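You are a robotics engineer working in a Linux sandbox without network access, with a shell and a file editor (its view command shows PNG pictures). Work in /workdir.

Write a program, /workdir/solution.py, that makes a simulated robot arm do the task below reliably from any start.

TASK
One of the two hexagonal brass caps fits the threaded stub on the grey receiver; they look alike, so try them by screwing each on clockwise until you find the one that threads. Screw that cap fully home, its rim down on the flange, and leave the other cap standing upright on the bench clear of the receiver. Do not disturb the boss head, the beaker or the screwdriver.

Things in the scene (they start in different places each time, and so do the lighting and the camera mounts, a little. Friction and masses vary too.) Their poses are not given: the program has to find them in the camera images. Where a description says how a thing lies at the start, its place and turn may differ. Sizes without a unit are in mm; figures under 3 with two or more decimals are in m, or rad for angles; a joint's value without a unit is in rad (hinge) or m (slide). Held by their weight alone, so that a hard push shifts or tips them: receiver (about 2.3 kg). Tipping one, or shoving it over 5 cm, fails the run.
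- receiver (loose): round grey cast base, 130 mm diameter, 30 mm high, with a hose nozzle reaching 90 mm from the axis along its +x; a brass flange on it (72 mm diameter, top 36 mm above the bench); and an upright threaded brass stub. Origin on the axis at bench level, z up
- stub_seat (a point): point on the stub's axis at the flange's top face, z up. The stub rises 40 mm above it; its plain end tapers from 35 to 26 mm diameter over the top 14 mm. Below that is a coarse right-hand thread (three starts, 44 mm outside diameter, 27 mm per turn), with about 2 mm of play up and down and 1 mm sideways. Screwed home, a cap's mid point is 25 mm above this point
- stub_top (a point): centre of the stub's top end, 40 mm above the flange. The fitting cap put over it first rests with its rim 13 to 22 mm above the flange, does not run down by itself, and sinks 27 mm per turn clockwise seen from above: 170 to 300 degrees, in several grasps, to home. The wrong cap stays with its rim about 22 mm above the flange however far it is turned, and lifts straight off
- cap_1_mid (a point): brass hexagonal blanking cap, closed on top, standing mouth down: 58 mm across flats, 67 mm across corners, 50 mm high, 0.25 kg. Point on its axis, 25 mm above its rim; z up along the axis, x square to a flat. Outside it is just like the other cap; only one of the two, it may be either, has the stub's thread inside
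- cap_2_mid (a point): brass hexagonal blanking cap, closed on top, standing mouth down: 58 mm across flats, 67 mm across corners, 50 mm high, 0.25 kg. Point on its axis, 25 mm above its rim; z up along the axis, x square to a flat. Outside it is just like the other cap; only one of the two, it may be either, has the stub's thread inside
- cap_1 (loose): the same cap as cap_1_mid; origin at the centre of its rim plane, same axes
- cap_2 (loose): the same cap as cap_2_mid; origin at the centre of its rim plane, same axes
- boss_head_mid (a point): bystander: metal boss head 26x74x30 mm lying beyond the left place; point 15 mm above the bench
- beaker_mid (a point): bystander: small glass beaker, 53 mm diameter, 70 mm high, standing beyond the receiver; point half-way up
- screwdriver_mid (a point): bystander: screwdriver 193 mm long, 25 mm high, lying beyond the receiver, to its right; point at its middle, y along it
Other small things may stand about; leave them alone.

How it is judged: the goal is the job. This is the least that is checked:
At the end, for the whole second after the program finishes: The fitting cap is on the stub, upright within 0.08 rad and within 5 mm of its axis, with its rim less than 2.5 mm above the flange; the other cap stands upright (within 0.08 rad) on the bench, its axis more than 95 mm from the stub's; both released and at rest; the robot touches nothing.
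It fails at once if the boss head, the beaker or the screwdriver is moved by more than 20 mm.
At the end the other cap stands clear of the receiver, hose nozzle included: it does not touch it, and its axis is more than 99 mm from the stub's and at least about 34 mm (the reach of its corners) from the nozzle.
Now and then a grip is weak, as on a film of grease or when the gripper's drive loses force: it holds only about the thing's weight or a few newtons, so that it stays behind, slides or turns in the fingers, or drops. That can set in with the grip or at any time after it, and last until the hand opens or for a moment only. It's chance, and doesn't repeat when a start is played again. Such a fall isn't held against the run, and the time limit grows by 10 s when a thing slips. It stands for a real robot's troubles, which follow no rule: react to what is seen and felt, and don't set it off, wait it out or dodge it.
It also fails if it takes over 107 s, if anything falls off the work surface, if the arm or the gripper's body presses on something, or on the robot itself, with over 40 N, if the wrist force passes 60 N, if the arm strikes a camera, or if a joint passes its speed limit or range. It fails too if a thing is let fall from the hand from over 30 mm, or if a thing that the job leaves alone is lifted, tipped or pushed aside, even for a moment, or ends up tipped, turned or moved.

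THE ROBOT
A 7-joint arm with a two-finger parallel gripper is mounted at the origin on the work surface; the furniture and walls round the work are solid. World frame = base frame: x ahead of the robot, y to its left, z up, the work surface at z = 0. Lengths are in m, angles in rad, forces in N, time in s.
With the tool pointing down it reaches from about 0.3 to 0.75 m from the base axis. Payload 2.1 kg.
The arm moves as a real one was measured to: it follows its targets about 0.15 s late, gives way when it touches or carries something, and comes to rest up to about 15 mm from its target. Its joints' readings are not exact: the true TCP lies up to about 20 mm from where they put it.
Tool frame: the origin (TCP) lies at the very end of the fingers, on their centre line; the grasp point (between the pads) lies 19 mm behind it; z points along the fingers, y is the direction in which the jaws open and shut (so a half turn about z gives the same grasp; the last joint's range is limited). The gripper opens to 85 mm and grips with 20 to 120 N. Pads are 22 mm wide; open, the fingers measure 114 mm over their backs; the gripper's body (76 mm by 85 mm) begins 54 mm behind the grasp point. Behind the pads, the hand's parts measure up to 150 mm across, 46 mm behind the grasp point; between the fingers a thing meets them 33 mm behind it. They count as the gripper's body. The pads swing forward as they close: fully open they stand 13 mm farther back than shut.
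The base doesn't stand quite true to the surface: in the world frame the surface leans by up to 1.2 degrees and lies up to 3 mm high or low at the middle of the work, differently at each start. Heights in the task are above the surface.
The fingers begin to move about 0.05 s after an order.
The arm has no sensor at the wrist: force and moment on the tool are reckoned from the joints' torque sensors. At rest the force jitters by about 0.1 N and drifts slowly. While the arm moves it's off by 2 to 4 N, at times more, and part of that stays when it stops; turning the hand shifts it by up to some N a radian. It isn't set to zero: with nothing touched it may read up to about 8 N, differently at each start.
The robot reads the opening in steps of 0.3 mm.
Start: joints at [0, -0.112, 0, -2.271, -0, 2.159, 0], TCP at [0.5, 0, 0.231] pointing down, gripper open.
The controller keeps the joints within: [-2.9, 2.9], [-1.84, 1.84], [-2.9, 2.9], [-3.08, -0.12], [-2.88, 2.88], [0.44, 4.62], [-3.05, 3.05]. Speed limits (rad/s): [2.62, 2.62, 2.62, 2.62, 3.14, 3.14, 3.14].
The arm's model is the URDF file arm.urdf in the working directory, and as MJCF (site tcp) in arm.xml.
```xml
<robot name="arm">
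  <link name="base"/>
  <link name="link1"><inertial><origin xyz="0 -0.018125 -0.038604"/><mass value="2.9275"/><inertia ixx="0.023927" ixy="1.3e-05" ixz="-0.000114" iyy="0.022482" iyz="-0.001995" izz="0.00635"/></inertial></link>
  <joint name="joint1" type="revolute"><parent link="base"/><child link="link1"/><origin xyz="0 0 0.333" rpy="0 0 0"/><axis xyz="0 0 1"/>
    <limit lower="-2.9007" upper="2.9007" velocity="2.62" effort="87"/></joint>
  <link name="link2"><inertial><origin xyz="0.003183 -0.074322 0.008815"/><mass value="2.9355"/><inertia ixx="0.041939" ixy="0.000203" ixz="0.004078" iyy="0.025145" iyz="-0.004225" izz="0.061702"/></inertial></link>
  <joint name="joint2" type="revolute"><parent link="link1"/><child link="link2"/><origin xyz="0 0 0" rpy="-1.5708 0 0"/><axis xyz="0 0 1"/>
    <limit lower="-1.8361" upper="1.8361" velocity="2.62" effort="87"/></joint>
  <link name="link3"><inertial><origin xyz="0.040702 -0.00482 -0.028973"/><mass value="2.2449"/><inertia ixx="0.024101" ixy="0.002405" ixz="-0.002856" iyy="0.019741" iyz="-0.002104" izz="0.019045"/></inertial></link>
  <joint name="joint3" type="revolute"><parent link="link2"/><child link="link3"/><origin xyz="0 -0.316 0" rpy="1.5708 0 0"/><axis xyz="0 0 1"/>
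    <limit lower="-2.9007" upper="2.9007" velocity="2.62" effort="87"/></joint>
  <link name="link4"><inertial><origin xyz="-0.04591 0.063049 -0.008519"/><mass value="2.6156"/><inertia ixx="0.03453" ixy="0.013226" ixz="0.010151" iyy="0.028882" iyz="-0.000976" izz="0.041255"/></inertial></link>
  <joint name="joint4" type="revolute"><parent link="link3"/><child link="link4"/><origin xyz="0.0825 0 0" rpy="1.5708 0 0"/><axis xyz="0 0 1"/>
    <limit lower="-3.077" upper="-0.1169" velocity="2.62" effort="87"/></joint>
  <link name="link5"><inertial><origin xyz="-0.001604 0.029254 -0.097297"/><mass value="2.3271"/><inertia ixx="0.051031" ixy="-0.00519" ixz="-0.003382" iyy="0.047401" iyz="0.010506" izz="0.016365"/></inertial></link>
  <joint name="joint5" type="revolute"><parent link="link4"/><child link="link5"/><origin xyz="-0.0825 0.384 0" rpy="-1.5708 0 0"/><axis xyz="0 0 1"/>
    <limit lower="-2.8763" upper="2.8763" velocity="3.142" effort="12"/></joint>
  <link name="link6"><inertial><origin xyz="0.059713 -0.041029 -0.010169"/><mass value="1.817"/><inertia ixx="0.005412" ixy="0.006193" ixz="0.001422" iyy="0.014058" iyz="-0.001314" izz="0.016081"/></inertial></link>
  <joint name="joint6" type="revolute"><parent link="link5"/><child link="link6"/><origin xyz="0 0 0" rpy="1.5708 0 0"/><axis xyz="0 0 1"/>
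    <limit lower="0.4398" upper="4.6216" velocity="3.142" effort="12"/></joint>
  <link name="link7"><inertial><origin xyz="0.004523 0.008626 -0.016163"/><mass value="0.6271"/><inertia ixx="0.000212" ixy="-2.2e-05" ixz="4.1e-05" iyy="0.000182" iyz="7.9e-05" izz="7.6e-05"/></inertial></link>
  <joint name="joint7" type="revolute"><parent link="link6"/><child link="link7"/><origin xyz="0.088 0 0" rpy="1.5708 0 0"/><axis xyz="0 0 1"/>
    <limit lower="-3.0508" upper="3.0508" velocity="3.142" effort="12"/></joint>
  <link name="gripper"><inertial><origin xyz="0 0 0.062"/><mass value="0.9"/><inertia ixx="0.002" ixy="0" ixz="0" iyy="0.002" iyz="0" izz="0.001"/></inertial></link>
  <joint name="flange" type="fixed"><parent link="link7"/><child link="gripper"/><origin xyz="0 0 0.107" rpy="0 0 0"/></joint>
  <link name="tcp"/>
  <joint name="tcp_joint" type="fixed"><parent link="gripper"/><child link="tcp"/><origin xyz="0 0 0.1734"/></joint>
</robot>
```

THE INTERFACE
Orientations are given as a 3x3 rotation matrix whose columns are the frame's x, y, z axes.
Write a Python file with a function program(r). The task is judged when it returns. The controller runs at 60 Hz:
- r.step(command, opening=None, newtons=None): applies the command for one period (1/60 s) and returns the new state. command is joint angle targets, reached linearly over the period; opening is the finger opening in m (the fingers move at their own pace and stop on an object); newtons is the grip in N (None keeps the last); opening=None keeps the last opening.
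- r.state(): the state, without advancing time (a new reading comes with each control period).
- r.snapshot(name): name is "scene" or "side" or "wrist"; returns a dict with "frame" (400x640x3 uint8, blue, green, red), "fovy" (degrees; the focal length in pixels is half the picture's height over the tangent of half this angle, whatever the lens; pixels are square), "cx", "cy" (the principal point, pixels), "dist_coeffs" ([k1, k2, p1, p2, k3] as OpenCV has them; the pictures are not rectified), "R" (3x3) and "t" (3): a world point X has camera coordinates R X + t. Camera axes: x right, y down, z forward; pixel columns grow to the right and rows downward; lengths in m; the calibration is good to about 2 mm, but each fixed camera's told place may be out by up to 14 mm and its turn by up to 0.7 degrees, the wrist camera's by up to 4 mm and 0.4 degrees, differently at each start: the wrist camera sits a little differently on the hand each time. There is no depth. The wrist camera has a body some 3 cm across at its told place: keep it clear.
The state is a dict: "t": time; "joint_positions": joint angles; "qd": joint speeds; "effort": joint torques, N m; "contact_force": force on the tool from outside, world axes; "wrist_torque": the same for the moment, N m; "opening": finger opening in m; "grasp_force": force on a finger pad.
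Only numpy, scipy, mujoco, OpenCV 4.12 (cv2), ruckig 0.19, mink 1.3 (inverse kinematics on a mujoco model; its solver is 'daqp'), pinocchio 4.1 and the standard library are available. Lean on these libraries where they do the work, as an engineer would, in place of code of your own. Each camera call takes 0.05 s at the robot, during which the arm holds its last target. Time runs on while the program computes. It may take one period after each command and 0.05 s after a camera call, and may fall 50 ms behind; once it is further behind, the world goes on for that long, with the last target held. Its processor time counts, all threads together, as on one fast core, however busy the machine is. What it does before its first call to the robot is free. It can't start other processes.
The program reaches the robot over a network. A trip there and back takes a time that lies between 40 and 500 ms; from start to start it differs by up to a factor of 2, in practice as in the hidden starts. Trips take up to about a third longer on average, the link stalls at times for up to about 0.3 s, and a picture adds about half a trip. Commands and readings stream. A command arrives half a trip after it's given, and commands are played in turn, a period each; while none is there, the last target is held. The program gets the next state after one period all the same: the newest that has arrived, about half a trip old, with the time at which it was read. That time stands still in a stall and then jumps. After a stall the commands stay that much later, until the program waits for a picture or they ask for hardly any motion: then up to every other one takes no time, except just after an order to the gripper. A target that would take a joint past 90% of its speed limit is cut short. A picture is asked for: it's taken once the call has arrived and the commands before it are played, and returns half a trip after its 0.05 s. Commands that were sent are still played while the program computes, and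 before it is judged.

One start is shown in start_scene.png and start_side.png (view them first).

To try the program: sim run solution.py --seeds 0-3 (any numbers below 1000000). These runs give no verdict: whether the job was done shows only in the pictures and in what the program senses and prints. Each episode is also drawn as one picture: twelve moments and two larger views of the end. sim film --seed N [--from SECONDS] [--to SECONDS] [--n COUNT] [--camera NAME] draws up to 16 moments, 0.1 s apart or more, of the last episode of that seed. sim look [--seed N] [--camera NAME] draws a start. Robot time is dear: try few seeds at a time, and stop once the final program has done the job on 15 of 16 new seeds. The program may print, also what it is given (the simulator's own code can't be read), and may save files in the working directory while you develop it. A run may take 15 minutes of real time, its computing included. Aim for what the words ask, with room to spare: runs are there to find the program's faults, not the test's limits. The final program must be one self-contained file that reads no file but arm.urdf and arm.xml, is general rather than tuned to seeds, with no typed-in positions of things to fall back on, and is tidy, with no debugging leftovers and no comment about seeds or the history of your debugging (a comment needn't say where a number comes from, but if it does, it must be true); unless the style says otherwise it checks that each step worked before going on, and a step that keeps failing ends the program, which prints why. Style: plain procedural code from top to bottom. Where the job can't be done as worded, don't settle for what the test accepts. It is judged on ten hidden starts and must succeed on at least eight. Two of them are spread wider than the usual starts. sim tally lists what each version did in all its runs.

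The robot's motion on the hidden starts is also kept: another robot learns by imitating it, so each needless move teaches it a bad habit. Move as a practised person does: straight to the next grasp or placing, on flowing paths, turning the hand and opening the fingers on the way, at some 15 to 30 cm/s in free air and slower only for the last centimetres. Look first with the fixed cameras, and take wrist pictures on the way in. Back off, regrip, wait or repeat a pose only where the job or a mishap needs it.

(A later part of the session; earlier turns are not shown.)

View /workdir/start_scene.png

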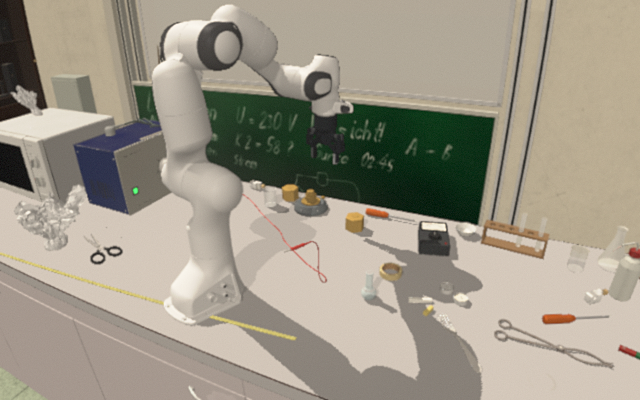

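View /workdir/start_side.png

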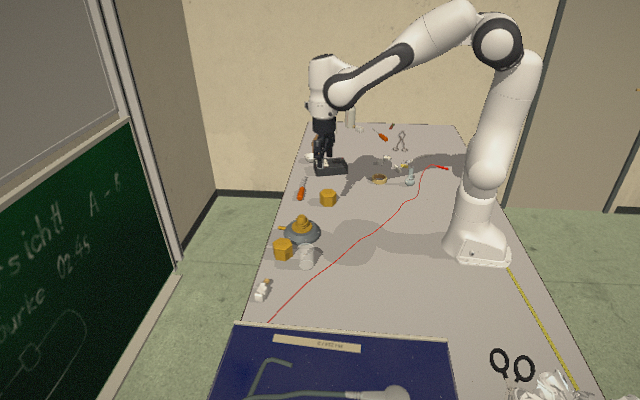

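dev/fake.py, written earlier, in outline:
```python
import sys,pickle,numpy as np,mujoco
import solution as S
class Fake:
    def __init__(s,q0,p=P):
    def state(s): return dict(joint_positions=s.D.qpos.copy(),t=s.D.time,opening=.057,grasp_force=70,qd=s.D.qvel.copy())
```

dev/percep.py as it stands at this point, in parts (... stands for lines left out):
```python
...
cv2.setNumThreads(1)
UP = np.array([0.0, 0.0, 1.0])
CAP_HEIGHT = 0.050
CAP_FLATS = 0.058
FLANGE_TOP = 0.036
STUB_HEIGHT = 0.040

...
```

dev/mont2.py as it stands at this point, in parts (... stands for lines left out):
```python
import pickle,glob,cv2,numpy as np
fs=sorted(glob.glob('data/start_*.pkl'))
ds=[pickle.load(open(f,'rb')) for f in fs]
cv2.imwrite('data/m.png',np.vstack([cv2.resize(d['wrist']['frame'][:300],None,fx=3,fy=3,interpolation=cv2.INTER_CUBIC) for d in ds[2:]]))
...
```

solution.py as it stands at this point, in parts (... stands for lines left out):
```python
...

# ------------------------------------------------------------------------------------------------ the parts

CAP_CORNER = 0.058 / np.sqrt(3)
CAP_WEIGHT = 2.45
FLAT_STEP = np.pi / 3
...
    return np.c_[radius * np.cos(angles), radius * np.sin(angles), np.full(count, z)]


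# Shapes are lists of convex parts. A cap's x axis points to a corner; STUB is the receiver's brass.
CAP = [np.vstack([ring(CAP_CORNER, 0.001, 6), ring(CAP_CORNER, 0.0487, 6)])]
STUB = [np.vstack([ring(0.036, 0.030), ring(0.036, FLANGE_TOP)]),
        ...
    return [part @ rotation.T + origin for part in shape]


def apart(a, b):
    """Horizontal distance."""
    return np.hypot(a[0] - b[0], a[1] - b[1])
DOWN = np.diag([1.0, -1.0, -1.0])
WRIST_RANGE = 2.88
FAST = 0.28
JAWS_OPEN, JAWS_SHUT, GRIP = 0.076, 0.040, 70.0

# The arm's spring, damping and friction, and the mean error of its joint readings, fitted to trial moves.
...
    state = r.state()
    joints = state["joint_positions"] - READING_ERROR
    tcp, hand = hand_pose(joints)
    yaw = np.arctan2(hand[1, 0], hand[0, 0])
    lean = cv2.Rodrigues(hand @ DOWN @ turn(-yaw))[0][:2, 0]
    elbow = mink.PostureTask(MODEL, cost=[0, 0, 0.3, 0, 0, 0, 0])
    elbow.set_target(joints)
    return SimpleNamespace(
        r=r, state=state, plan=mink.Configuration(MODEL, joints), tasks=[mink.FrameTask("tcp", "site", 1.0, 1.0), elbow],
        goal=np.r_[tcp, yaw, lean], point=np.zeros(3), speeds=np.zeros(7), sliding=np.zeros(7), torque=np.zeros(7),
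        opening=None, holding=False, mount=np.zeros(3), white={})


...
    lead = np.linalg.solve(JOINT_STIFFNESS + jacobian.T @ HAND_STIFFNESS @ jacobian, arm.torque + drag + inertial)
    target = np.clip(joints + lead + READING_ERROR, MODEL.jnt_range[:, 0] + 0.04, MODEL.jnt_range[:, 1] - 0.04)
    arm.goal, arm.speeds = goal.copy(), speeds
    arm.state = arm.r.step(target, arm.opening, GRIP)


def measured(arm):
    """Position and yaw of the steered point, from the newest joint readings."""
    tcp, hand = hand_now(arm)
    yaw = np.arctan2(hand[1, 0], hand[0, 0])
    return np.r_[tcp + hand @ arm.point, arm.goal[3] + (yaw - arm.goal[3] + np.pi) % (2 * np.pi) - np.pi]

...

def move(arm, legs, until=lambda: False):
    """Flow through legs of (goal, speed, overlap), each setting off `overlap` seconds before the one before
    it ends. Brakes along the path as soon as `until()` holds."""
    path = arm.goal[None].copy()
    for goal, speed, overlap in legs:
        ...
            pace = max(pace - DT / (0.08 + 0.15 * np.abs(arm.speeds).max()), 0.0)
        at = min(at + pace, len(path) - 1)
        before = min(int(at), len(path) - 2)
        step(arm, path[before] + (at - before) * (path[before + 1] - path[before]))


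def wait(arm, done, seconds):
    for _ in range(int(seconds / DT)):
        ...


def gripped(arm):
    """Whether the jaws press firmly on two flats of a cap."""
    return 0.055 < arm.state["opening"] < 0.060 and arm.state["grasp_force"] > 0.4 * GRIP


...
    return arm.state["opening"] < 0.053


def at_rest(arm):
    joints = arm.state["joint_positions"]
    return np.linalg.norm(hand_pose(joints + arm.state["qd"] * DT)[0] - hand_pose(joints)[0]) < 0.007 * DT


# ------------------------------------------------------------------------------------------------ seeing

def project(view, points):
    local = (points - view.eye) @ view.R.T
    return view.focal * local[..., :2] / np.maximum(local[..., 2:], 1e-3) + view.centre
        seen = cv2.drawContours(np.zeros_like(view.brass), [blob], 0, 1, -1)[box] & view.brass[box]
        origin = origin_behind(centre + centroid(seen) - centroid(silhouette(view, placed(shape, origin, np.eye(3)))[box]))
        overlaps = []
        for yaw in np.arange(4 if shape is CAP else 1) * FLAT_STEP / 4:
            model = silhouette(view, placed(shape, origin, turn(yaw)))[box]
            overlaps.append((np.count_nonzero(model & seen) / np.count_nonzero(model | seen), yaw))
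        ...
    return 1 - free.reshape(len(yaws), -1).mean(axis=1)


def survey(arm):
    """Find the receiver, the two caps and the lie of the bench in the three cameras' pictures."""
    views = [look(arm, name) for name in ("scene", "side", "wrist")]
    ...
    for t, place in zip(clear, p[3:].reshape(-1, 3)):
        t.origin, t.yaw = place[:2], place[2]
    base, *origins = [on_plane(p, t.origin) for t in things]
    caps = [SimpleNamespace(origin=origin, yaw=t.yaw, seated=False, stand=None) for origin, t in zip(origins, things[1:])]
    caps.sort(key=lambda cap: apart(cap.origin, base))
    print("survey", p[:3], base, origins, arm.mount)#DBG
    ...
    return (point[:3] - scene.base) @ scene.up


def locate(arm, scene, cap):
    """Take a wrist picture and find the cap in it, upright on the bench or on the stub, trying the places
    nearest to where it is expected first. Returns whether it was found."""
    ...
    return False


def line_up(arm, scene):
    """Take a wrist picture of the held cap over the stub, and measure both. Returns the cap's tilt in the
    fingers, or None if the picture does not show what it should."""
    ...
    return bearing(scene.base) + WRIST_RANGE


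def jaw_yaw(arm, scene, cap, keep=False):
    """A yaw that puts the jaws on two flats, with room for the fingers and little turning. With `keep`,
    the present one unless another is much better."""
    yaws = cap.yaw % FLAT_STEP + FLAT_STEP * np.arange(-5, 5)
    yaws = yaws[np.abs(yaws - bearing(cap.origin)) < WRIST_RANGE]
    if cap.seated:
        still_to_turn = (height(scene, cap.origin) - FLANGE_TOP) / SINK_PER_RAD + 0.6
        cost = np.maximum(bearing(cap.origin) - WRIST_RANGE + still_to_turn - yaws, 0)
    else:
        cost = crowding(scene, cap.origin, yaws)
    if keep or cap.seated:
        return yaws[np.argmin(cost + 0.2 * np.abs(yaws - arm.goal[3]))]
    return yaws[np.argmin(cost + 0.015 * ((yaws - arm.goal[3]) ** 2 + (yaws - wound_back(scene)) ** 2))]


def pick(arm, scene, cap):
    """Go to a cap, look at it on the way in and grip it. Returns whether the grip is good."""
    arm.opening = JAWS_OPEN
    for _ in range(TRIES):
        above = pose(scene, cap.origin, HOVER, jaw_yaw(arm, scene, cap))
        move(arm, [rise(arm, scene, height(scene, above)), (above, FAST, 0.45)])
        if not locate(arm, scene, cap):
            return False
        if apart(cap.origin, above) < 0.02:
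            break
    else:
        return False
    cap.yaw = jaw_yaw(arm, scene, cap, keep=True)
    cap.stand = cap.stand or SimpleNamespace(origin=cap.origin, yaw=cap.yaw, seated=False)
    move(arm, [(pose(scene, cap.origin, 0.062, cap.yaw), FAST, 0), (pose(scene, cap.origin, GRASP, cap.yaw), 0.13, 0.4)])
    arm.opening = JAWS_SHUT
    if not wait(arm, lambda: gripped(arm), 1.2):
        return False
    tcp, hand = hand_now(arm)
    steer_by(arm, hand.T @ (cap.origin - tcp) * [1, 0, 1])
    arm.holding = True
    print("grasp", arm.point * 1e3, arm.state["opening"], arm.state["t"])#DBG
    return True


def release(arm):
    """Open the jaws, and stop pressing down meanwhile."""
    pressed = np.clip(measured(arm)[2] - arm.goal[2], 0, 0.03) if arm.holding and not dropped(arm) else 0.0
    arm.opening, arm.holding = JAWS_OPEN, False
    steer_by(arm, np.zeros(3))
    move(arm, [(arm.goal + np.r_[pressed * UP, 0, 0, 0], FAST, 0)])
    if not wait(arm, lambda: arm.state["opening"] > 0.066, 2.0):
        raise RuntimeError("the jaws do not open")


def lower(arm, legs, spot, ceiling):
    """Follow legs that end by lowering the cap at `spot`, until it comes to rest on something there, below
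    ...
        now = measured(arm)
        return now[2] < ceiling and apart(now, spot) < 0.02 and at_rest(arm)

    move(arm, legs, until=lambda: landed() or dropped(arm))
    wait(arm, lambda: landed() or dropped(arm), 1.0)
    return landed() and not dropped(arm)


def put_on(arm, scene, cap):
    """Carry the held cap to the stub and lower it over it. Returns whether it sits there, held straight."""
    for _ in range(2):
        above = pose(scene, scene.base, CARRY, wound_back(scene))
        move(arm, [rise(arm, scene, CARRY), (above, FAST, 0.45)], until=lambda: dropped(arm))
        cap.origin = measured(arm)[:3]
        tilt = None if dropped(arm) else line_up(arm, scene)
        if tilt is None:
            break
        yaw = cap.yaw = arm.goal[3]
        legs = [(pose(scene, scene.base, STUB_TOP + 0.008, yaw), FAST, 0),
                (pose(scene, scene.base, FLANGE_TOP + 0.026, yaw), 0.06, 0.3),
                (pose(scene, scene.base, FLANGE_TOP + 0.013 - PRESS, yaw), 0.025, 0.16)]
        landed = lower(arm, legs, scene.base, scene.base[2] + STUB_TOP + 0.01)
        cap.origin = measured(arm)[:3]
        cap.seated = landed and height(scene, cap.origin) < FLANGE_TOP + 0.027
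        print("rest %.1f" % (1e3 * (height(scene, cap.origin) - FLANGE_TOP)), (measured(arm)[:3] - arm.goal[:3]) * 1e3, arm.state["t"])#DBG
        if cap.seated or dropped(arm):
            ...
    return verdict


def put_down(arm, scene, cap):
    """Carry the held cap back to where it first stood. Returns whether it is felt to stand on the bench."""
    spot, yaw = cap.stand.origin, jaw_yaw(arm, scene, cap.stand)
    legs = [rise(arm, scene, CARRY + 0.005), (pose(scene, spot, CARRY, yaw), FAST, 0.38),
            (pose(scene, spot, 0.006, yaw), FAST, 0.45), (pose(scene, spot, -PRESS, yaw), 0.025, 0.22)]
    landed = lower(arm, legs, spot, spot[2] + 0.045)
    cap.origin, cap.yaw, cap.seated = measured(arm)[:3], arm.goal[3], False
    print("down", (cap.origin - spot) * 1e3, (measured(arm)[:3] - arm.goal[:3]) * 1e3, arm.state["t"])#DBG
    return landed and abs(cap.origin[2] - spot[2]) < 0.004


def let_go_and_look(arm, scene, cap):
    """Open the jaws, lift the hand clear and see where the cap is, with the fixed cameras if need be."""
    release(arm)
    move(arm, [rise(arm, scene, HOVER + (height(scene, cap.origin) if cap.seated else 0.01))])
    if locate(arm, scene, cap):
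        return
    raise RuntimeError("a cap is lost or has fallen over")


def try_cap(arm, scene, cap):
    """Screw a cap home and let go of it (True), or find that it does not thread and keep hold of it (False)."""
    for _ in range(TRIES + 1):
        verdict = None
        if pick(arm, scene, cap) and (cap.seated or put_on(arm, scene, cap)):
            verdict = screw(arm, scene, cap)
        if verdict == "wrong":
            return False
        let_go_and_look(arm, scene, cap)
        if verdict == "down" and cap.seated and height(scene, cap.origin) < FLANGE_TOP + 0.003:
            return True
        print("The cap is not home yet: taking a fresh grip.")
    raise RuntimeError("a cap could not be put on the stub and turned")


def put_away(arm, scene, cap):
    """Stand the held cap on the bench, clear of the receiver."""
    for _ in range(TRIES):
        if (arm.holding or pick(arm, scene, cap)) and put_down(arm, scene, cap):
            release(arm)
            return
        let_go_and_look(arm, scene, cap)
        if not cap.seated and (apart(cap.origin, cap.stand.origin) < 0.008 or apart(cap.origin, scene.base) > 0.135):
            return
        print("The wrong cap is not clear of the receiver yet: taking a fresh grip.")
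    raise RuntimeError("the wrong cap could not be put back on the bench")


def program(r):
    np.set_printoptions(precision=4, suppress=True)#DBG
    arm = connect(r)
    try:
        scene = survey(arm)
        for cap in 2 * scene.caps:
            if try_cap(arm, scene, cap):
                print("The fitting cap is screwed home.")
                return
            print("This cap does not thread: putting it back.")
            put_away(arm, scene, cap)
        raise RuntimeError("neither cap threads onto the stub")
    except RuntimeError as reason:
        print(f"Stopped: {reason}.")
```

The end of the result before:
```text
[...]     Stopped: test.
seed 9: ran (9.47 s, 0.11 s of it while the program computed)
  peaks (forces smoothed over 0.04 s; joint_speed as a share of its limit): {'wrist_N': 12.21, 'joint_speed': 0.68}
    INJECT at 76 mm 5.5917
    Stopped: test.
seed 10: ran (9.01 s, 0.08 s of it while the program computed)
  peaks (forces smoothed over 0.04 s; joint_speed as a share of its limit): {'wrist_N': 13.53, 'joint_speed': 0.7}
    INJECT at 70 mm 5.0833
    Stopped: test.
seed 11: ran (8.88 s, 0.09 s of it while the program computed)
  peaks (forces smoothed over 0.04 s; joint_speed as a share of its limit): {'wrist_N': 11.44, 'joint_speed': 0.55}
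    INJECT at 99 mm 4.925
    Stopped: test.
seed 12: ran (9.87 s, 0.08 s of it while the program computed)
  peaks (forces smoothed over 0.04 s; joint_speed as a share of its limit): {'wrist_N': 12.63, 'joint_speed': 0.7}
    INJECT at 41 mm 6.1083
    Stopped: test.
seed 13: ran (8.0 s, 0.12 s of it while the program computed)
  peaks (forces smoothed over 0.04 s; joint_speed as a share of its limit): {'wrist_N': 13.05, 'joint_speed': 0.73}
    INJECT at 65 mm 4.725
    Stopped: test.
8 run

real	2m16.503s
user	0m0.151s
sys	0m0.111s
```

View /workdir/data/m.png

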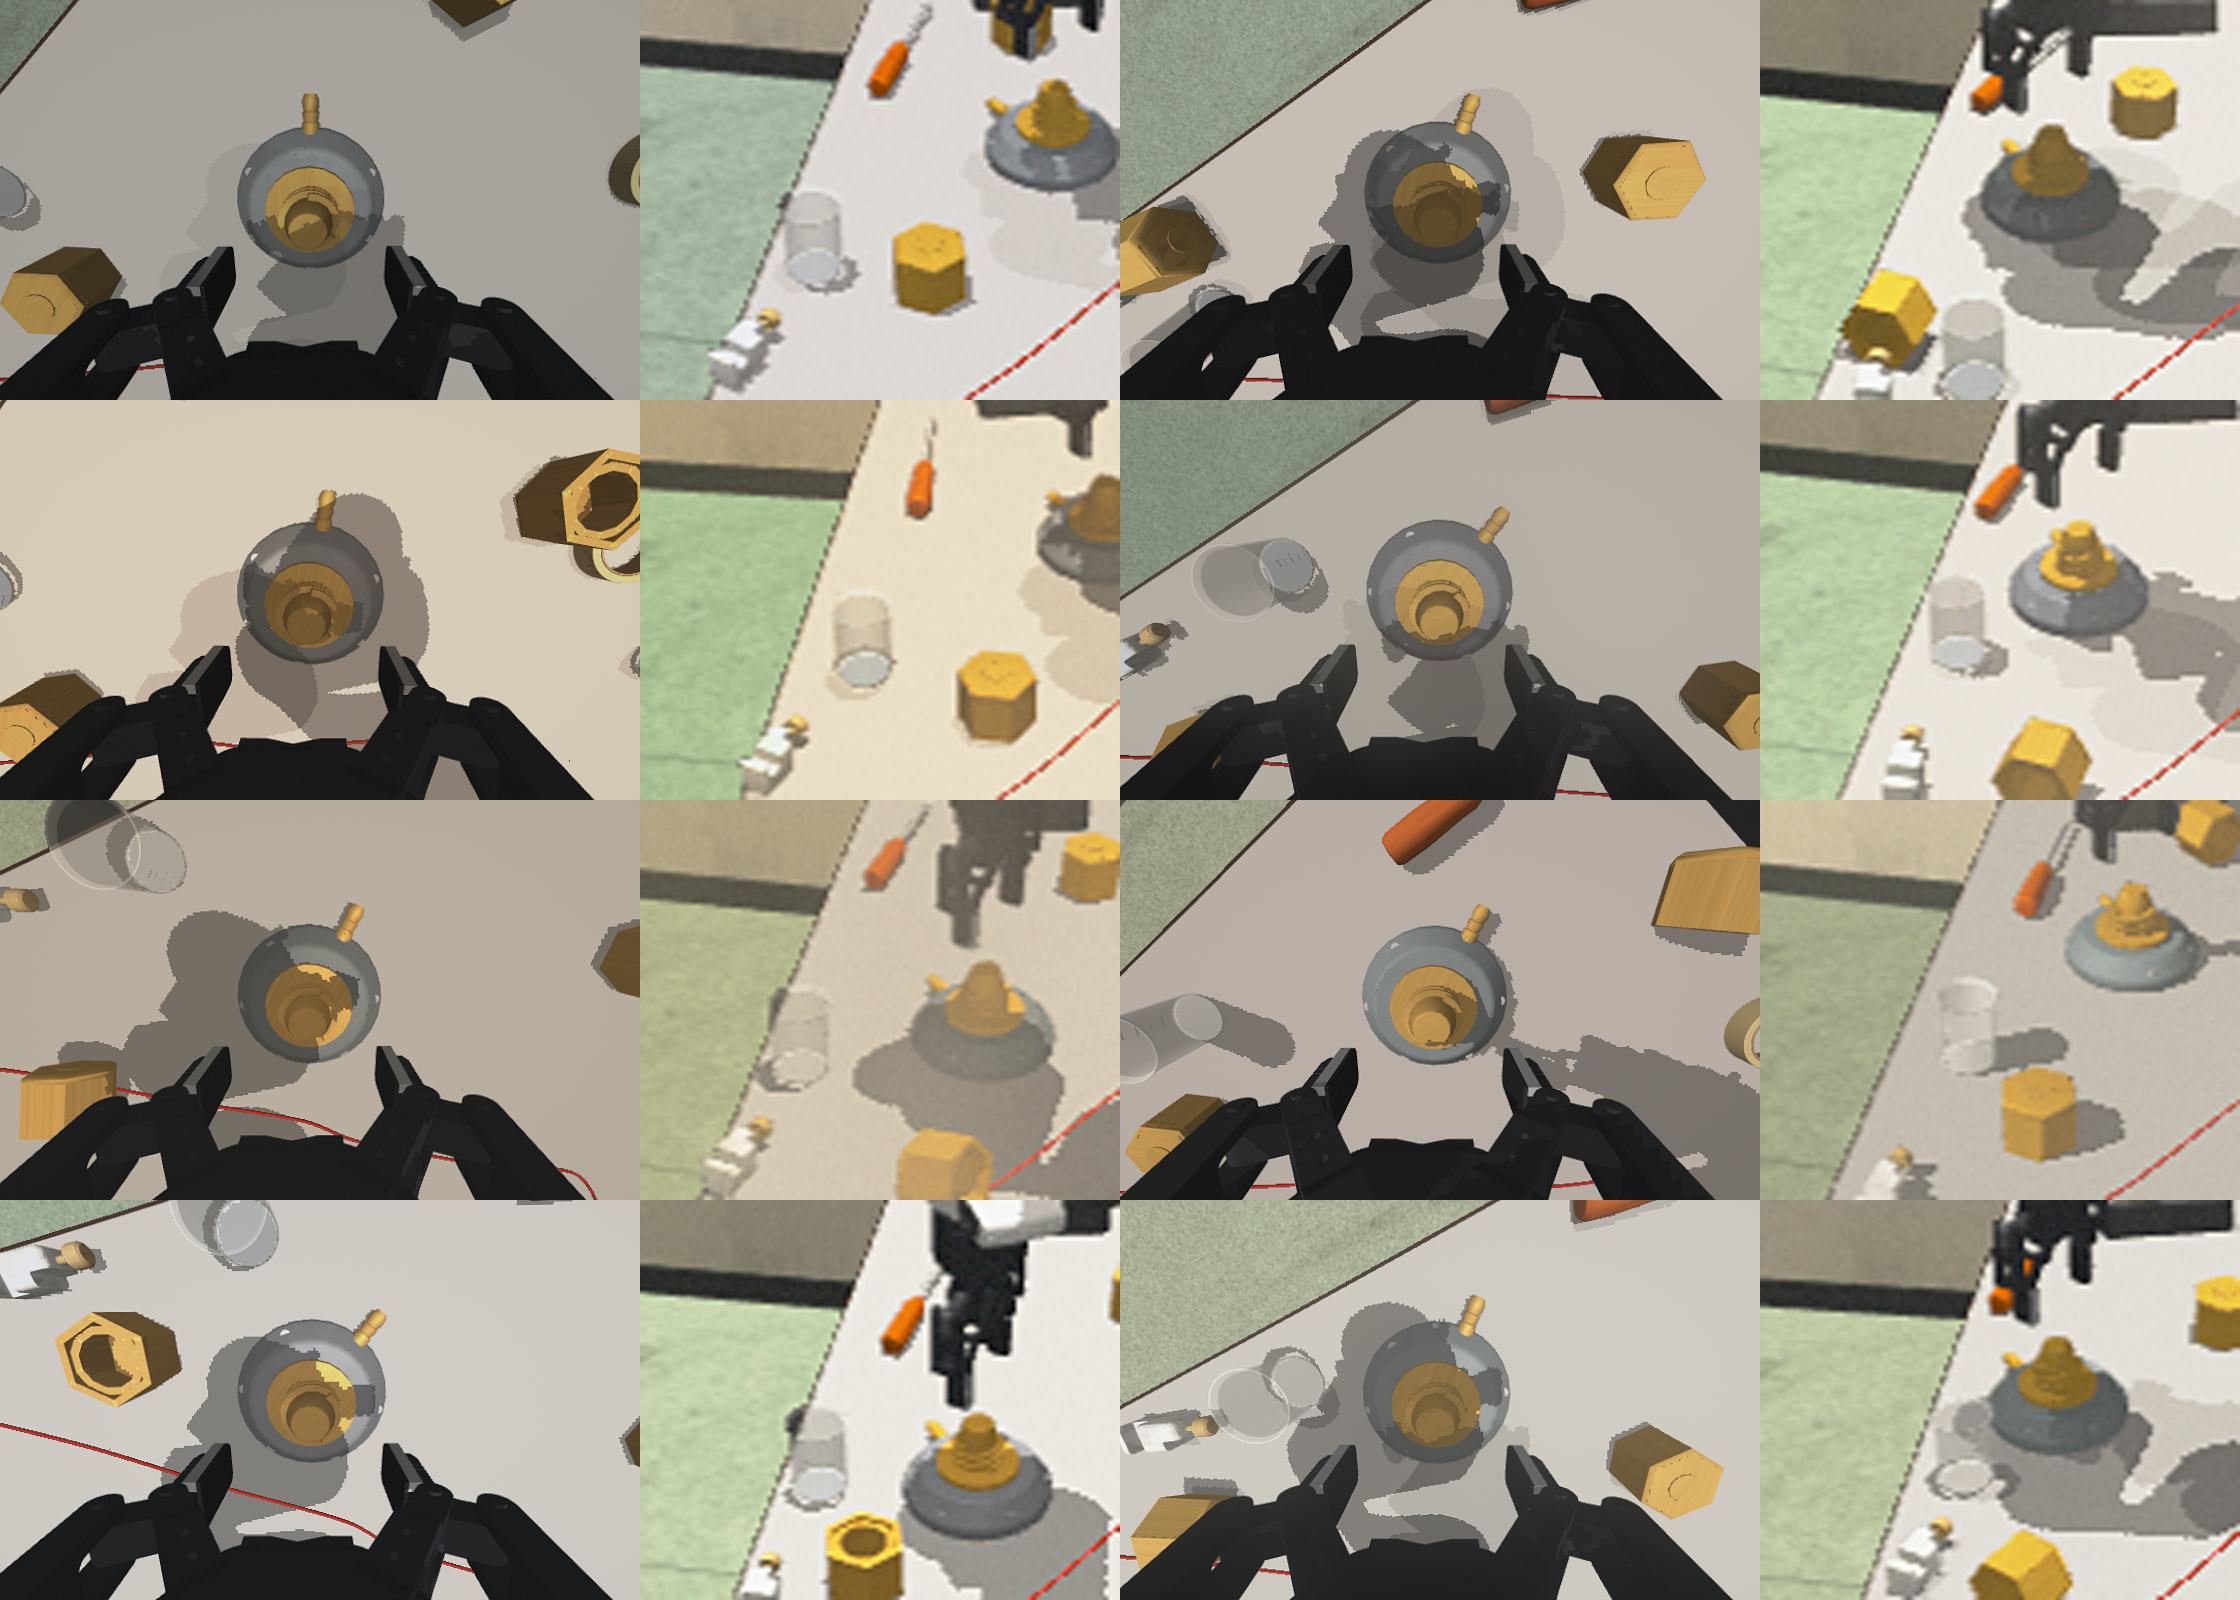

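```bash
cd /workdir; python3 - <<'E'
s=open('solution.py').read()
def rep(a,b,n=1):
    global s
    assert s.count(a)>=1,a
    s=s.replace(a,b)
def between(a,b,new):
    global s
    i=s.index(a);j=s.index(b,i) if b else len(s);s=s[:i]+new+s[j:]
rep('CAP_CORNER = 0.058 / np.sqrt(3)','CAP_FLATS = 0.058\nCAP_CORNER = CAP_FLATS / np.sqrt(3)')
between('# Shapes are lists','STUB = [','''# Shapes are lists of convex parts. A standing CAP has its x axis toward a corner, a LYING one along its axis.
# STUB is the receiver's brass.
CAP = [np.vstack([ring(CAP_CORNER, z, 6) for z in (0.001, 0.0487)])]
LYING = [np.vstack([ring(CAP_CORNER, x, 6)[:, [2, 0, 1]] + CAP_FLATS / 2 * UP for x in (-0.024, 0.024)])]
''')
rep('''def apart(a, b):''','''def symmetry(shape):
    """The least turn that leaves a cap's silhouette as it is."""
    return np.pi if shape is LYING else FLAT_STEP


def nearest_turn(yaw, to, period=2 * np.pi):
    return to + (yaw - to + period / 2) % period - period / 2


def apart(a, b):''')
rep('''    yaw = np.arctan2(hand[1, 0], hand[0, 0])
    return np.r_[tcp + hand @ arm.point, arm.goal[3] + (yaw - arm.goal[3] + np.pi) % (2 * np.pi) - np.pi]''','''    return np.r_[tcp + hand @ arm.point, nearest_turn(np.arctan2(hand[1, 0], hand[0, 0]), arm.goal[3])]''')
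rep('opening=None, holding=False, mount','opening=None, width=CAP_FLATS, holding=False, held_up=0.0, mount')
rep('''    arm.state = arm.r.step(target, arm.opening, GRIP)
''','''    read_at = arm.state["t"]
    arm.state = arm.r.step(target, arm.opening, GRIP)
    if arm.state["t"] > read_at + 0.07:
        arm.held_up = arm.state["t"]
''')
rep('''Brakes along the path as soon as `until()` holds."""''','''Brakes along the path as soon as `until()` holds. Returns whether it got to the end."""''')
rep('''        step(arm, path[before] + (at - before) * (path[before + 1] - path[before]))
''','''        step(arm, path[before] + (at - before) * (path[before + 1] - path[before]))
    return at == len(path) - 1
''')
rep('''    """Whether the jaws press firmly on two flats of a cap."""
    return 0.055 < arm.state["opening"] < 0.060 and''','''    """Whether the jaws press firmly on a cap."""
    return 0.055 < arm.state["opening"] < arm.width + 0.002 and''')
between('def at_rest','# -----','''def at_rest(arm):
    """Whether the hand stands still, and not just because its commands were held up on the way."""
    joints = arm.state["joint_positions"]
    speed = np.linalg.norm(hand_pose(joints + arm.state["qd"] * DT)[0] - hand_pose(joints)[0]) / DT
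    return speed < 0.007 and arm.state["t"] > arm.held_up + 0.45


''')
rep('np.arange(4 if shape is CAP else 1) * FLAT_STEP / 4','[0.0] if shape is STUB else np.arange(0, symmetry(shape) - 0.01, FLAT_STEP / 4)')
rep('''def survey(arm):''','''def free_strip(scene):
    """A spot and a yaw at which the hand can lie nearly flat, across the front of the robot, over bare bench."""
    view, bench = scene.benches[0]
    strip = np.mgrid[-0.07:0.2:28j, -0.07:0.07:15j, 0:0:1j].reshape(3, -1).T
    choices = [(np.array([x, -side * y, scene.base[2]]), side * np.pi / 2)
               for x in np.arange(0.34, 0.5, 0.02) for y in np.arange(0.04, 0.21, 0.04) for side in (1, -1)]
    return max((c for c in choices if apart(c[0], scene.base) > 0.16),
               key=lambda c: sample(bench, project(view, strip @ turn(c[1]).T + c[0])).mean())


def survey(arm):''')
rep('SimpleNamespace(origin=origin, yaw=t.yaw, seated=False, stand=None)','SimpleNamespace(shape=CAP, origin=origin, yaw=t.yaw, seated=False, stand=None)')
between('def locate(','def line_up','''def locate(arm, scene, cap, shapes):
    """Take a wrist picture and find the cap in it, as one of `shapes` on the bench or else on the stub,
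    trying first the places nearest to where it is expected. Returns the picture, or None if it is not there."""
    view = look(arm, "wrist")
    other = next(c for c in scene.caps if c is not cap)
    found = [s for shape in shapes for s in sightings(view, shape, scene.base[2])
             if s.match > 0.45 and apart(s.origin, other.origin) > 0.04 and apart(s.origin, scene.base) > 0.07]
    guesses = [(np.linalg.norm(s.origin - cap.origin) - 0.3 * s.match, s.shape, s.origin, s.yaw, s.blob, []) for s in found]
    blob = blob_at(view, scene.base + 0.06 * scene.up)
    for gap, yaw in [] if blob is None else [(0.0, cap.yaw), (0.02, cap.yaw), (0.0, cap.yaw + 0.5), (0.02, cap.yaw + 0.5)]:
        origin = scene.base + (FLANGE_TOP + gap) * scene.up
        guesses.append((np.linalg.norm(origin - cap.origin) - 0.27, CAP, origin, yaw, blob, STUB))
    for _, shape, origin, yaw, blob, under in sorted(guesses, key=lambda guess: guess[0]):
        points = border(view, blob)[::2]

        def misfit(p):
            return distance(view, placed(shape, p[:3], turn(p[3], p[4:6]))
                            + placed(under, np.r_[p[6:], scene.base[2]], turn(0, scene.lean)), points)

        p, share = fit(misfit, np.r_[origin, yaw, scene.lean, scene.base[:2]], [0.02, 0.02, 0.015, 0.4, 0.004, 0.004, 0.003, 0.003])
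        seated = bool(under) and apart(p, p[6:]) < 0.005 and -0.005 < height(scene, p) - FLANGE_TOP < 0.027
        print("locate", "L" if shape is LYING else "C", (p[:3] - cap.origin) * 1e3, "h %.1f gap %.1f off %.1f share %.2f" % (height(scene, p) * 1e3, (height(scene, p) - FLANGE_TOP) * 1e3, apart(p, p[6:]) * 1e3, share), (p[4:6] - scene.lean) * 1e3, arm.state["t"])#DBG
        if share > 0.75 and (seated or abs(height(scene, p)) < 0.012):
            cap.shape, cap.origin, cap.seated = shape, p[:3], seated
            cap.yaw = nearest_turn(p[3], cap.yaw, symmetry(shape))
            if seated:
                scene.base[:2] = p[6:]
            else:
                scene.benches[1:] = [(view, bare_bench(view))]
            return view
    return None


def mouth_shows(view, cap):
    """Whether the cap's end that faces the camera is the open one: that has edges all round, the top is plain."""
    face = np.array([ring(radius, 0.0, 24) for radius in np.linspace(0.016, 0.027, 12)])
    face = face[..., [2, 0, 1]] + [-0.024, 0, CAP_FLATS / 2] if cap.shape is LYING else face + 0.049 * UP
    light = np.log(sample(view.image[..., 2], project(view, face @ turn(cap.yaw).T + cap.origin)) + 10)
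    print("mouth", np.percentile(np.ptp(light, axis=0), [10, 25, 50, 75]))#DBG
    return np.percentile(np.ptp(light, axis=0), 30) > 0.1


''')
between('def jaw_yaw','def release','''def jaw_yaw(arm, scene, cap, keep=False):
    """A yaw that puts the jaws on two flats, with room for the fingers and little turning. With `keep`,
    the present one unless another is much better. A lying cap leaves no choice."""
    straight = bearing(cap.origin)
    if cap.shape is LYING:
        return np.clip(nearest_turn(cap.yaw, straight), straight - WRIST_RANGE, straight + WRIST_RANGE)
    yaws = cap.yaw % FLAT_STEP + FLAT_STEP * np.arange(-5, 5)
    yaws = yaws[np.abs(yaws - straight) < WRIST_RANGE]
    if cap.seated:
        still_to_turn = (height(scene, cap.origin) - FLANGE_TOP) / SINK_PER_RAD + 0.6
        cost = np.maximum(straight - WRIST_RANGE + still_to_turn - yaws, 0)
    else:
        cost = crowding(scene, cap.origin, yaws)
    if keep or cap.seated:
        return yaws[np.argmin(cost + 0.2 * np.abs(yaws - arm.goal[3]))]
    return yaws[np.argmin(cost + 0.015 * ((yaws - arm.goal[3]) ** 2 + (yaws - wound_back(scene)) ** 2))]


def go_over(arm, scene, goal):
    """Move the empty hand to a goal above the things, lifting it clear of them first."""
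    move(arm, [rise(arm, scene, min(height(scene, goal), HOVER + STUB_TOP)), (goal, FAST, 0.45)])


def pick(arm, scene, cap):
    """Go to a cap, look at it on the way in and grip it. Returns whether the grip is good."""
    arm.width = 2 * CAP_CORNER if cap.shape is LYING else CAP_FLATS
    arm.opening = arm.width + JAW_ROOM
    for _ in range(TRIES):
        above = pose(scene, cap.origin, HOVER, jaw_yaw(arm, scene, cap))
        go_over(arm, scene, above)
        if locate(arm, scene, cap, [cap.shape]) is None:
            return False
        if apart(cap.origin, above) < 0.02:
            break
    else:
        return False
    cap.yaw = jaw_yaw(arm, scene, cap, keep=True)
    cap.stand = cap.stand or SimpleNamespace(shape=CAP, origin=cap.origin, yaw=cap.yaw, seated=False)
    move(arm, [(pose(scene, cap.origin, 0.062, cap.yaw), FAST, 0), (pose(scene, cap.origin, GRASP, cap.yaw), 0.13, 0.4)])
    arm.opening = JAWS_SHUT
    if not wait(arm, lambda: gripped(arm), 1.2):
        return False
    tcp, hand = hand_now(arm)
    steer_by(arm, hand.T @ (cap.origin - tcp) * [1, 0, 1])
    arm.holding = True
    print("grasp", arm.point * 1e3, arm.state["opening"], arm.state["t"])#DBG
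    return True


''')
rep('JAWS_OPEN, JAWS_SHUT, GRIP = 0.076, 0.040, 70.0','JAW_ROOM, JAWS_SHUT, GRIP = 0.018, 0.040, 70.0')
rep('arm.opening, arm.holding = JAWS_OPEN, False','arm.opening, arm.holding = arm.width + JAW_ROOM, False')
rep('arm.state["opening"] > 0.066, 2.0','arm.state["opening"] > arm.width + JAW_ROOM / 2, 2.0')
rep('''    move(arm, legs, until=lambda: landed() or dropped(arm))''','''    arm.held_up = arm.state["t"]
    move(arm, legs, until=lambda: landed() or dropped(arm))''')
between('def put_on','        yaw = cap.yaw = arm.goal[3]','''def put_on(arm, scene, cap):
    """Carry the held cap to the stub and lower it over it. Returns whether it sits there, held straight.
    A cap that is slipping before it is over the receiver, or that will not go on, is put down again."""
    def slipping():
        return dropped(arm) or not gripped(arm) and apart(arm.goal, scene.base) > 0.12

    for _ in range(3):
        above = pose(scene, scene.base, CARRY, wound_back(scene))
        arrived = move(arm, [rise(arm, scene, CARRY), (above, FAST, 0.45)], until=slipping)
        cap.origin = measured(arm)[:3]
        if not arrived and gripped(arm):
            continue
        tilt = line_up(arm, scene) if arrived else None
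        if tilt is None:
            break
''')
between('def put_down',None,'''def put_down(arm, scene, cap):
    """Carry the held cap back to where it first stood. Returns whether it is felt to stand on the bench."""
    spot = cap.stand.origin
    if apart(arm.goal, spot) > 0.03:
        yaw = jaw_yaw(arm, scene, cap.stand)
        legs = [rise(arm, scene, CARRY + 0.005), (pose(scene, spot, CARRY, yaw), FAST, 0.38)]
    else:
        yaw = jaw_yaw(arm, scene, cap.stand, keep=True)
        legs = [(pose(scene, spot, height(scene, arm.goal), yaw), FAST, 0)]
    legs += [(pose(scene, spot, 0.006, yaw), FAST, 0.45), (pose(scene, spot, -PRESS, yaw), 0.025, 0.22)]
    landed = lower(arm, legs, spot, spot[2] + 0.03)
    cap.origin, cap.yaw, cap.seated = measured(arm)[:3], arm.goal[3], False
    print("down", (cap.origin - spot) * 1e3, (measured(arm)[:3] - arm.goal[:3]) * 1e3, arm.state["t"])#DBG
    return landed and abs(cap.origin[2] - spot[2]) < 0.004


def tip_over(arm, scene, cap):
    """Set the held cap down turned by most of a right angle, its camera side up, and draw the hand back.
    It settles from mouth up onto its side, or from its side onto its mouth."""
    spot, yaw = free_strip(scene)
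    lean = scene.lean + TIP * turn(yaw)[:2, 1]
    steer_by(arm, arm.point - 0.027 * UP)
    high, near, low = (np.r_[spot + above * UP, yaw, lean] for above in (0.14, 0.048, 0.028))
    lower(arm, [rise(arm, scene, 0.14), (high, FAST, 0.4), (near, 0.15, 0.2), (low, 0.025, 0.22)], spot, spot[2] + 0.06)
    cap.origin = measured(arm)[:3]
    print("tip", spot, yaw, cap.origin, arm.state["opening"], arm.state["t"])#DBG
    release(arm)
    back = arm.goal + np.r_[0.06 * turn(0, arm.goal[4:])[:, 2], 0, 0, 0]
    move(arm, [(back, 0.15, 0), (np.r_[back[:2], spot[2] + 0.12, back[3:]], FAST, 0.25),
               (pose(scene, np.r_[cap.origin[:2], spot[2]], 0.12, back[3]), FAST, 0.45)])


def search(arm, scene, cap):
    """Find a cap that may have fallen: from where the hand is, or else from high above the receiver."""
    if locate(arm, scene, cap, [CAP, LYING]) is None:
        go_over(arm, scene, pose(scene, scene.base, 0.28, bearing(scene.base)))
        if locate(arm, scene, cap, [CAP, LYING]) is None:
            raise RuntimeError("a cap is out of sight, or has come to rest askew")


def stand_up(arm, scene, cap):
    """See how a fallen cap lies, and turn it until it stands mouth down."""
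    for _ in range(TRIES + 1):
        if cap.seated:
            return
        yaw, offset = jaw_yaw(arm, scene, cap, keep=True), 0.0
        if cap.shape is LYING:
            cap.yaw = nearest_turn(cap.yaw, bearing(cap.origin), np.pi)
            yaw, offset = cap.yaw, -0.06
        shape = cap.shape
        go_over(arm, scene, pose(scene, cap.origin + offset * turn(yaw)[:, 0], 0.1, yaw))
        view = locate(arm, scene, cap, [CAP, LYING])
        if view is not None and cap.shape is shape:
            mouth = mouth_shows(view, cap)
            if shape is CAP and not mouth:
                return
            print("The cap has fallen over: turning it.")
            cap.yaw += np.pi * mouth
            if pick(arm, scene, cap):
                tip_over(arm, scene, cap)
            else:
                release(arm)
                move(arm, [rise(arm, scene, 0.1)])
        search(arm, scene, cap)
    raise RuntimeError("a fallen cap could not be stood up")


def let_go_and_look(arm, scene, cap, was_at):
    """Open the jaws, lift the hand clear and see where the cap is. One that is neither on the stub nor standing
    where it was last picked up or meant to stand has had a fall."""
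    release(arm)
    move(arm, [rise(arm, scene, HOVER + (height(scene, cap.origin) if cap.seated else 0.01))])
    search(arm, scene, cap)
    if cap.shape is LYING or apart(cap.origin, was_at) > 0.015:
        stand_up(arm, scene, cap)


def try_cap(arm, scene, cap):
    """Screw a cap home and let go of it (True), or find that it does not thread and keep hold of it (False)."""
    for _ in range(TRIES + 1):
        verdict, was_at = None, cap.origin
        if pick(arm, scene, cap) and (cap.seated or put_on(arm, scene, cap)):
            verdict = screw(arm, scene, cap)
        if verdict == "wrong":
            return False
        let_go_and_look(arm, scene, cap, was_at)
        if verdict == "down" and cap.seated and height(scene, cap.origin) < FLANGE_TOP + 0.003:
            return True
        print("The cap is not home: taking a fresh grip.")
    raise RuntimeError("a cap could not be put on the stub and screwed home")


def put_away(arm, scene, cap):
    """Stand the held cap on the bench, clear of the receiver."""
    for _ in range(TRIES):
        if (arm.holding or pick(arm, scene, cap)) and put_down(arm, scene, cap):
            release(arm)
            return
        let_go_and_look(arm, scene, cap, cap.stand.origin)
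        if not cap.seated and (apart(cap.origin, cap.stand.origin) < 0.008 or apart(cap.origin, scene.base) > 0.135):
            return
        print("The wrong cap is not clear of the receiver: taking a fresh grip.")
    raise RuntimeError("the wrong cap could not be put back on the bench")


def program(r):
    np.set_printoptions(precision=4, suppress=True)#DBG
    arm = connect(r)
    try:
        scene = survey(arm)
        for cap in 2 * scene.caps:
            if try_cap(arm, scene, cap):
                print("The fitting cap is screwed home.")
                return
            print("This cap does not thread: putting it back.")
            put_away(arm, scene, cap)
        raise RuntimeError("neither cap threads onto the stub")
    except RuntimeError as reason:
        print(f"Stopped: {reason}.")
''')
rep('TRIES = 4','TIP = 1.2             # how far the hand leans to set down a cap that it turns over\nTRIES = 4')
open('solution.py','w').write(s)
E
cat > dev/tiptest.py <<'E'
from fake import *
import glob
np.set_printoptions(precision=2,suppress=True,linewidth=170)
class Cam(Fake):
    def __init__(s,d): Fake.__init__(s,d['state']['joint_positions']);s.d=d;s.cmd=[]
    def snapshot(s,n): return s.d[n]
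    def state(s): return dict(Fake.state(s),opening=getattr(s,'o',.08545))
    def step(s,q,o=None,n=None):
        s.o=max(o or .085,.058);s.cmd.append(q);r=Fake.step(s,q);s.log[-1]=(s.log[-1][0],sys._getframe(1).f_locals['arm'].plan.q);return r
import io,contextlib
for i,f in enumerate(sorted(glob.glob('data/start_*.pkl'))):
    r=Cam(pickle.load(open(f,'rb')));arm=S.connect(r)
    with contextlib.redirect_stdout(io.StringIO()):
        sc=S.survey(arm);cap=sc.caps[i%2];arm.opening=.04
        S.move(arm,[(S.pose(sc,cap.origin,.014,S.bearing(cap.origin)+np.random.uniform(-2.8,2.8)),.28,0)]);S.steer_by(arm,np.array([0,0,.014]));r.log=[];k=len(r.cmd);t=r.D.time
        S.tip_over(arm,sc,cap)
    q=np.array([l[1] for l in r.log]);sp,yaw=S.free_strip(sc)
    print(i,sp[:2],'%.1f'%yaw,'base',sc.base[:2],'min',q.min(0)[[1,3,4,5,6]],'max',q.max(0)[[1,3,4,5,6]],'v',(np.abs(np.diff(r.cmd[k:],axis=0))*60).max(),'T %.1f'%(r.D.time-t))
E
python3 dev/tiptest.py
```

```text
0 [ 0.42 -0.12] 1.6 base [0.55 0.  ] min [-0.14 -2.65 -1.26  1.78 -1.86] max [ 0.55 -2.06  0.01  2.59 -0.22] v 1.573396052038425 T 7.1
1 [ 0.38 -0.2 ] 1.6 base [ 0.53 -0.08] min [-0.19 -2.72 -1.46  1.87 -2.07] max [ 0.48 -2.29  0.01  2.66 -0.18] v 1.641125201361251 T 7.3
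2 [ 0.38 -0.2 ] 1.6 base [ 0.52 -0.01] min [-0.17 -2.71 -1.45  1.85 -2.04] max [ 0.5  -2.34  0.    2.68  2.63] v 1.666387786403698 T 7.6
3 [0.4  0.12] -1.6 base [0.57 0.01] min [-0.17 -2.69  0.02  1.77 -1.9 ] max [ 0.55 -2.33  1.25  2.68  1.83] v 1.5336794086676964 T 7.7
4 [0.38 0.2 ] -1.6 base [ 0.44 -0.09] min [-0.18 -2.72  0.    1.86 -2.12] max [ 0.5  -2.28  1.46  2.67  2.05] v 1.6679954006217113 T 7.3
5 [0.38 0.2 ] -1.6 base [ 0.47 -0.07] min [-0.18 -2.71  0.01  1.85 -1.14] max [ 0.49 -2.31  1.46  2.67  2.04] v 1.6254948635383881 T 7.2
6 [ 0.4  -0.12] 1.6 base [0.54 0.02] min [-0.16 -2.67 -1.23  1.77 -2.46] max [ 0.54 -2.12 -0.    2.58 -0.23] v 1.5492268471893222 T 7.1
7 [ 0.38 -0.2 ] 1.6 base [0.55 0.01] min [-0.19 -2.73 -1.47  1.87 -2.08] max [ 0.48 -2.24  0.02  2.65 -0.17] v 1.6731048028687656 T 7.1
8 [ 0.38 -0.2 ] 1.6 base [ 0.51 -0.08] min [-0.18 -2.73 -1.47  1.87 -2.06] max [ 0.51 -2.06  0.01  2.6   2.46] v 1.7030931931132454 T 8.0
9 [ 0.4  -0.12] 1.6 base [0.48 0.12] min [-0.18 -2.71 -1.26  1.77 -1.84] max [ 0.54 -2.37 -0.01  2.75 -0.2 ] v 1.5797512077420506 T 7.1
10 [ 0.38 -0.2 ] 1.6 base [0.48 0.06] min [-0.18 -2.71 -1.45  1.86 -2.05] max [ 0.48 -2.37  0.01  2.69  0.78] v 1.6047718969366587 T 7.1
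11 [0.4  0.08] -1.6 base [0.56 0.03] min [-0.18 -2.68  0.    1.72  0.24] max [ 0.55 -2.31  1.14  2.7   2.53] v 1.6876313134061594 T 7.1
12 [ 0.38 -0.2 ] 1.6 base [0.44 0.06] min [-0.18 -2.73 -1.47  1.86 -2.78] max [ 0.5  -2.14 -0.01  2.61 -0.15] v 1.90727132973052 T 7.1
13 [ 0.38 -0.2 ] 1.6 base [ 0.45 -0.  ] min [-0.17 -2.73 -1.47  1.88 -2.09] max [ 0.49 -2.25  0.03  2.66 -0.16] v 1.7204060808648247 T 7.1
14 [ 0.4 -0.2] 1.6 base [0.52 0.02] min [-0.13 -2.65 -1.45  1.85 -2.02] max [ 0.51 -2.18 -0.01  2.61 -0.21] v 1.585623396231215 T 7.1
15 [ 0.38 -0.16] 1.6 base [ 0.52 -0.01] min [-0.21 -2.74 -1.36  1.84 -2.  ] max [ 0.48 -2.22  0.03  2.63 -0.18] v 1.6055446373293059 T 7.1
16 [ 0.4  -0.16] 1.6 base [ 0.54 -0.05] min [-0.17 -2.69 -1.36  1.83 -1.97] max [ 0.51 -2.14  0.02  2.61  1.71] v 1.6125135749297659 T 7.2
17 [ 0.38 -0.2 ] 1.6 base [0.52 0.01] min [-0.18 -2.72 -1.46  1.87 -2.07] max [ 0.49 -2.18  0.01  2.62  1.86] v 1.6594159923008167 T 7.3
18 [ 0.4  -0.16] 1.6 base [ 0.55 -0.05] min [-0.15 -2.66 -1.33  1.81 -1.93] max [ 0.52 -2.23 -0.02  2.62  2.75] v 1.5585275791748745 T 8.2
19 [0.4 0.2] -1.6 base [ 0.49 -0.08] min [-0.14 -2.66 -0.03  1.87  0.2 ] max [ 0.52 -2.04  1.46  2.58  2.06] v 1.636807875724764 T 7.1
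20 [ 0.38 -0.2 ] 1.6 base [0.51 0.03] min [-0.17 -2.71 -1.46  1.85 -2.04] max [ 0.5  -2.37 -0.01  2.7  -0.17] v 1.6394758841180712 T 7.1
21 [ 0.38 -0.16] 1.6 base [ 0.51 -0.05] min [-0.23 -2.75 -1.36  1.82 -1.97] max [ 0.49 -2.24 -0.    2.65 -0.17] v 1.6047785906867462 T 7.1
22 [0.38 0.04] -1.6 base [ 0.56 -0.02] min [-0.27 -2.78  0.02  1.69  0.  ] max [ 0.55 -2.3   1.05  2.74  1.65] v 1.4653120807538178 T 7.1
23 [ 0.36 -0.2 ] 1.6 base [ 0.49 -0.09] min [-0.23 -2.77 -1.46  1.85 -2.05] max [ 0.47 -2.51 -0.01  2.74 -0.15] v 1.630436837028224 T 7.1
```

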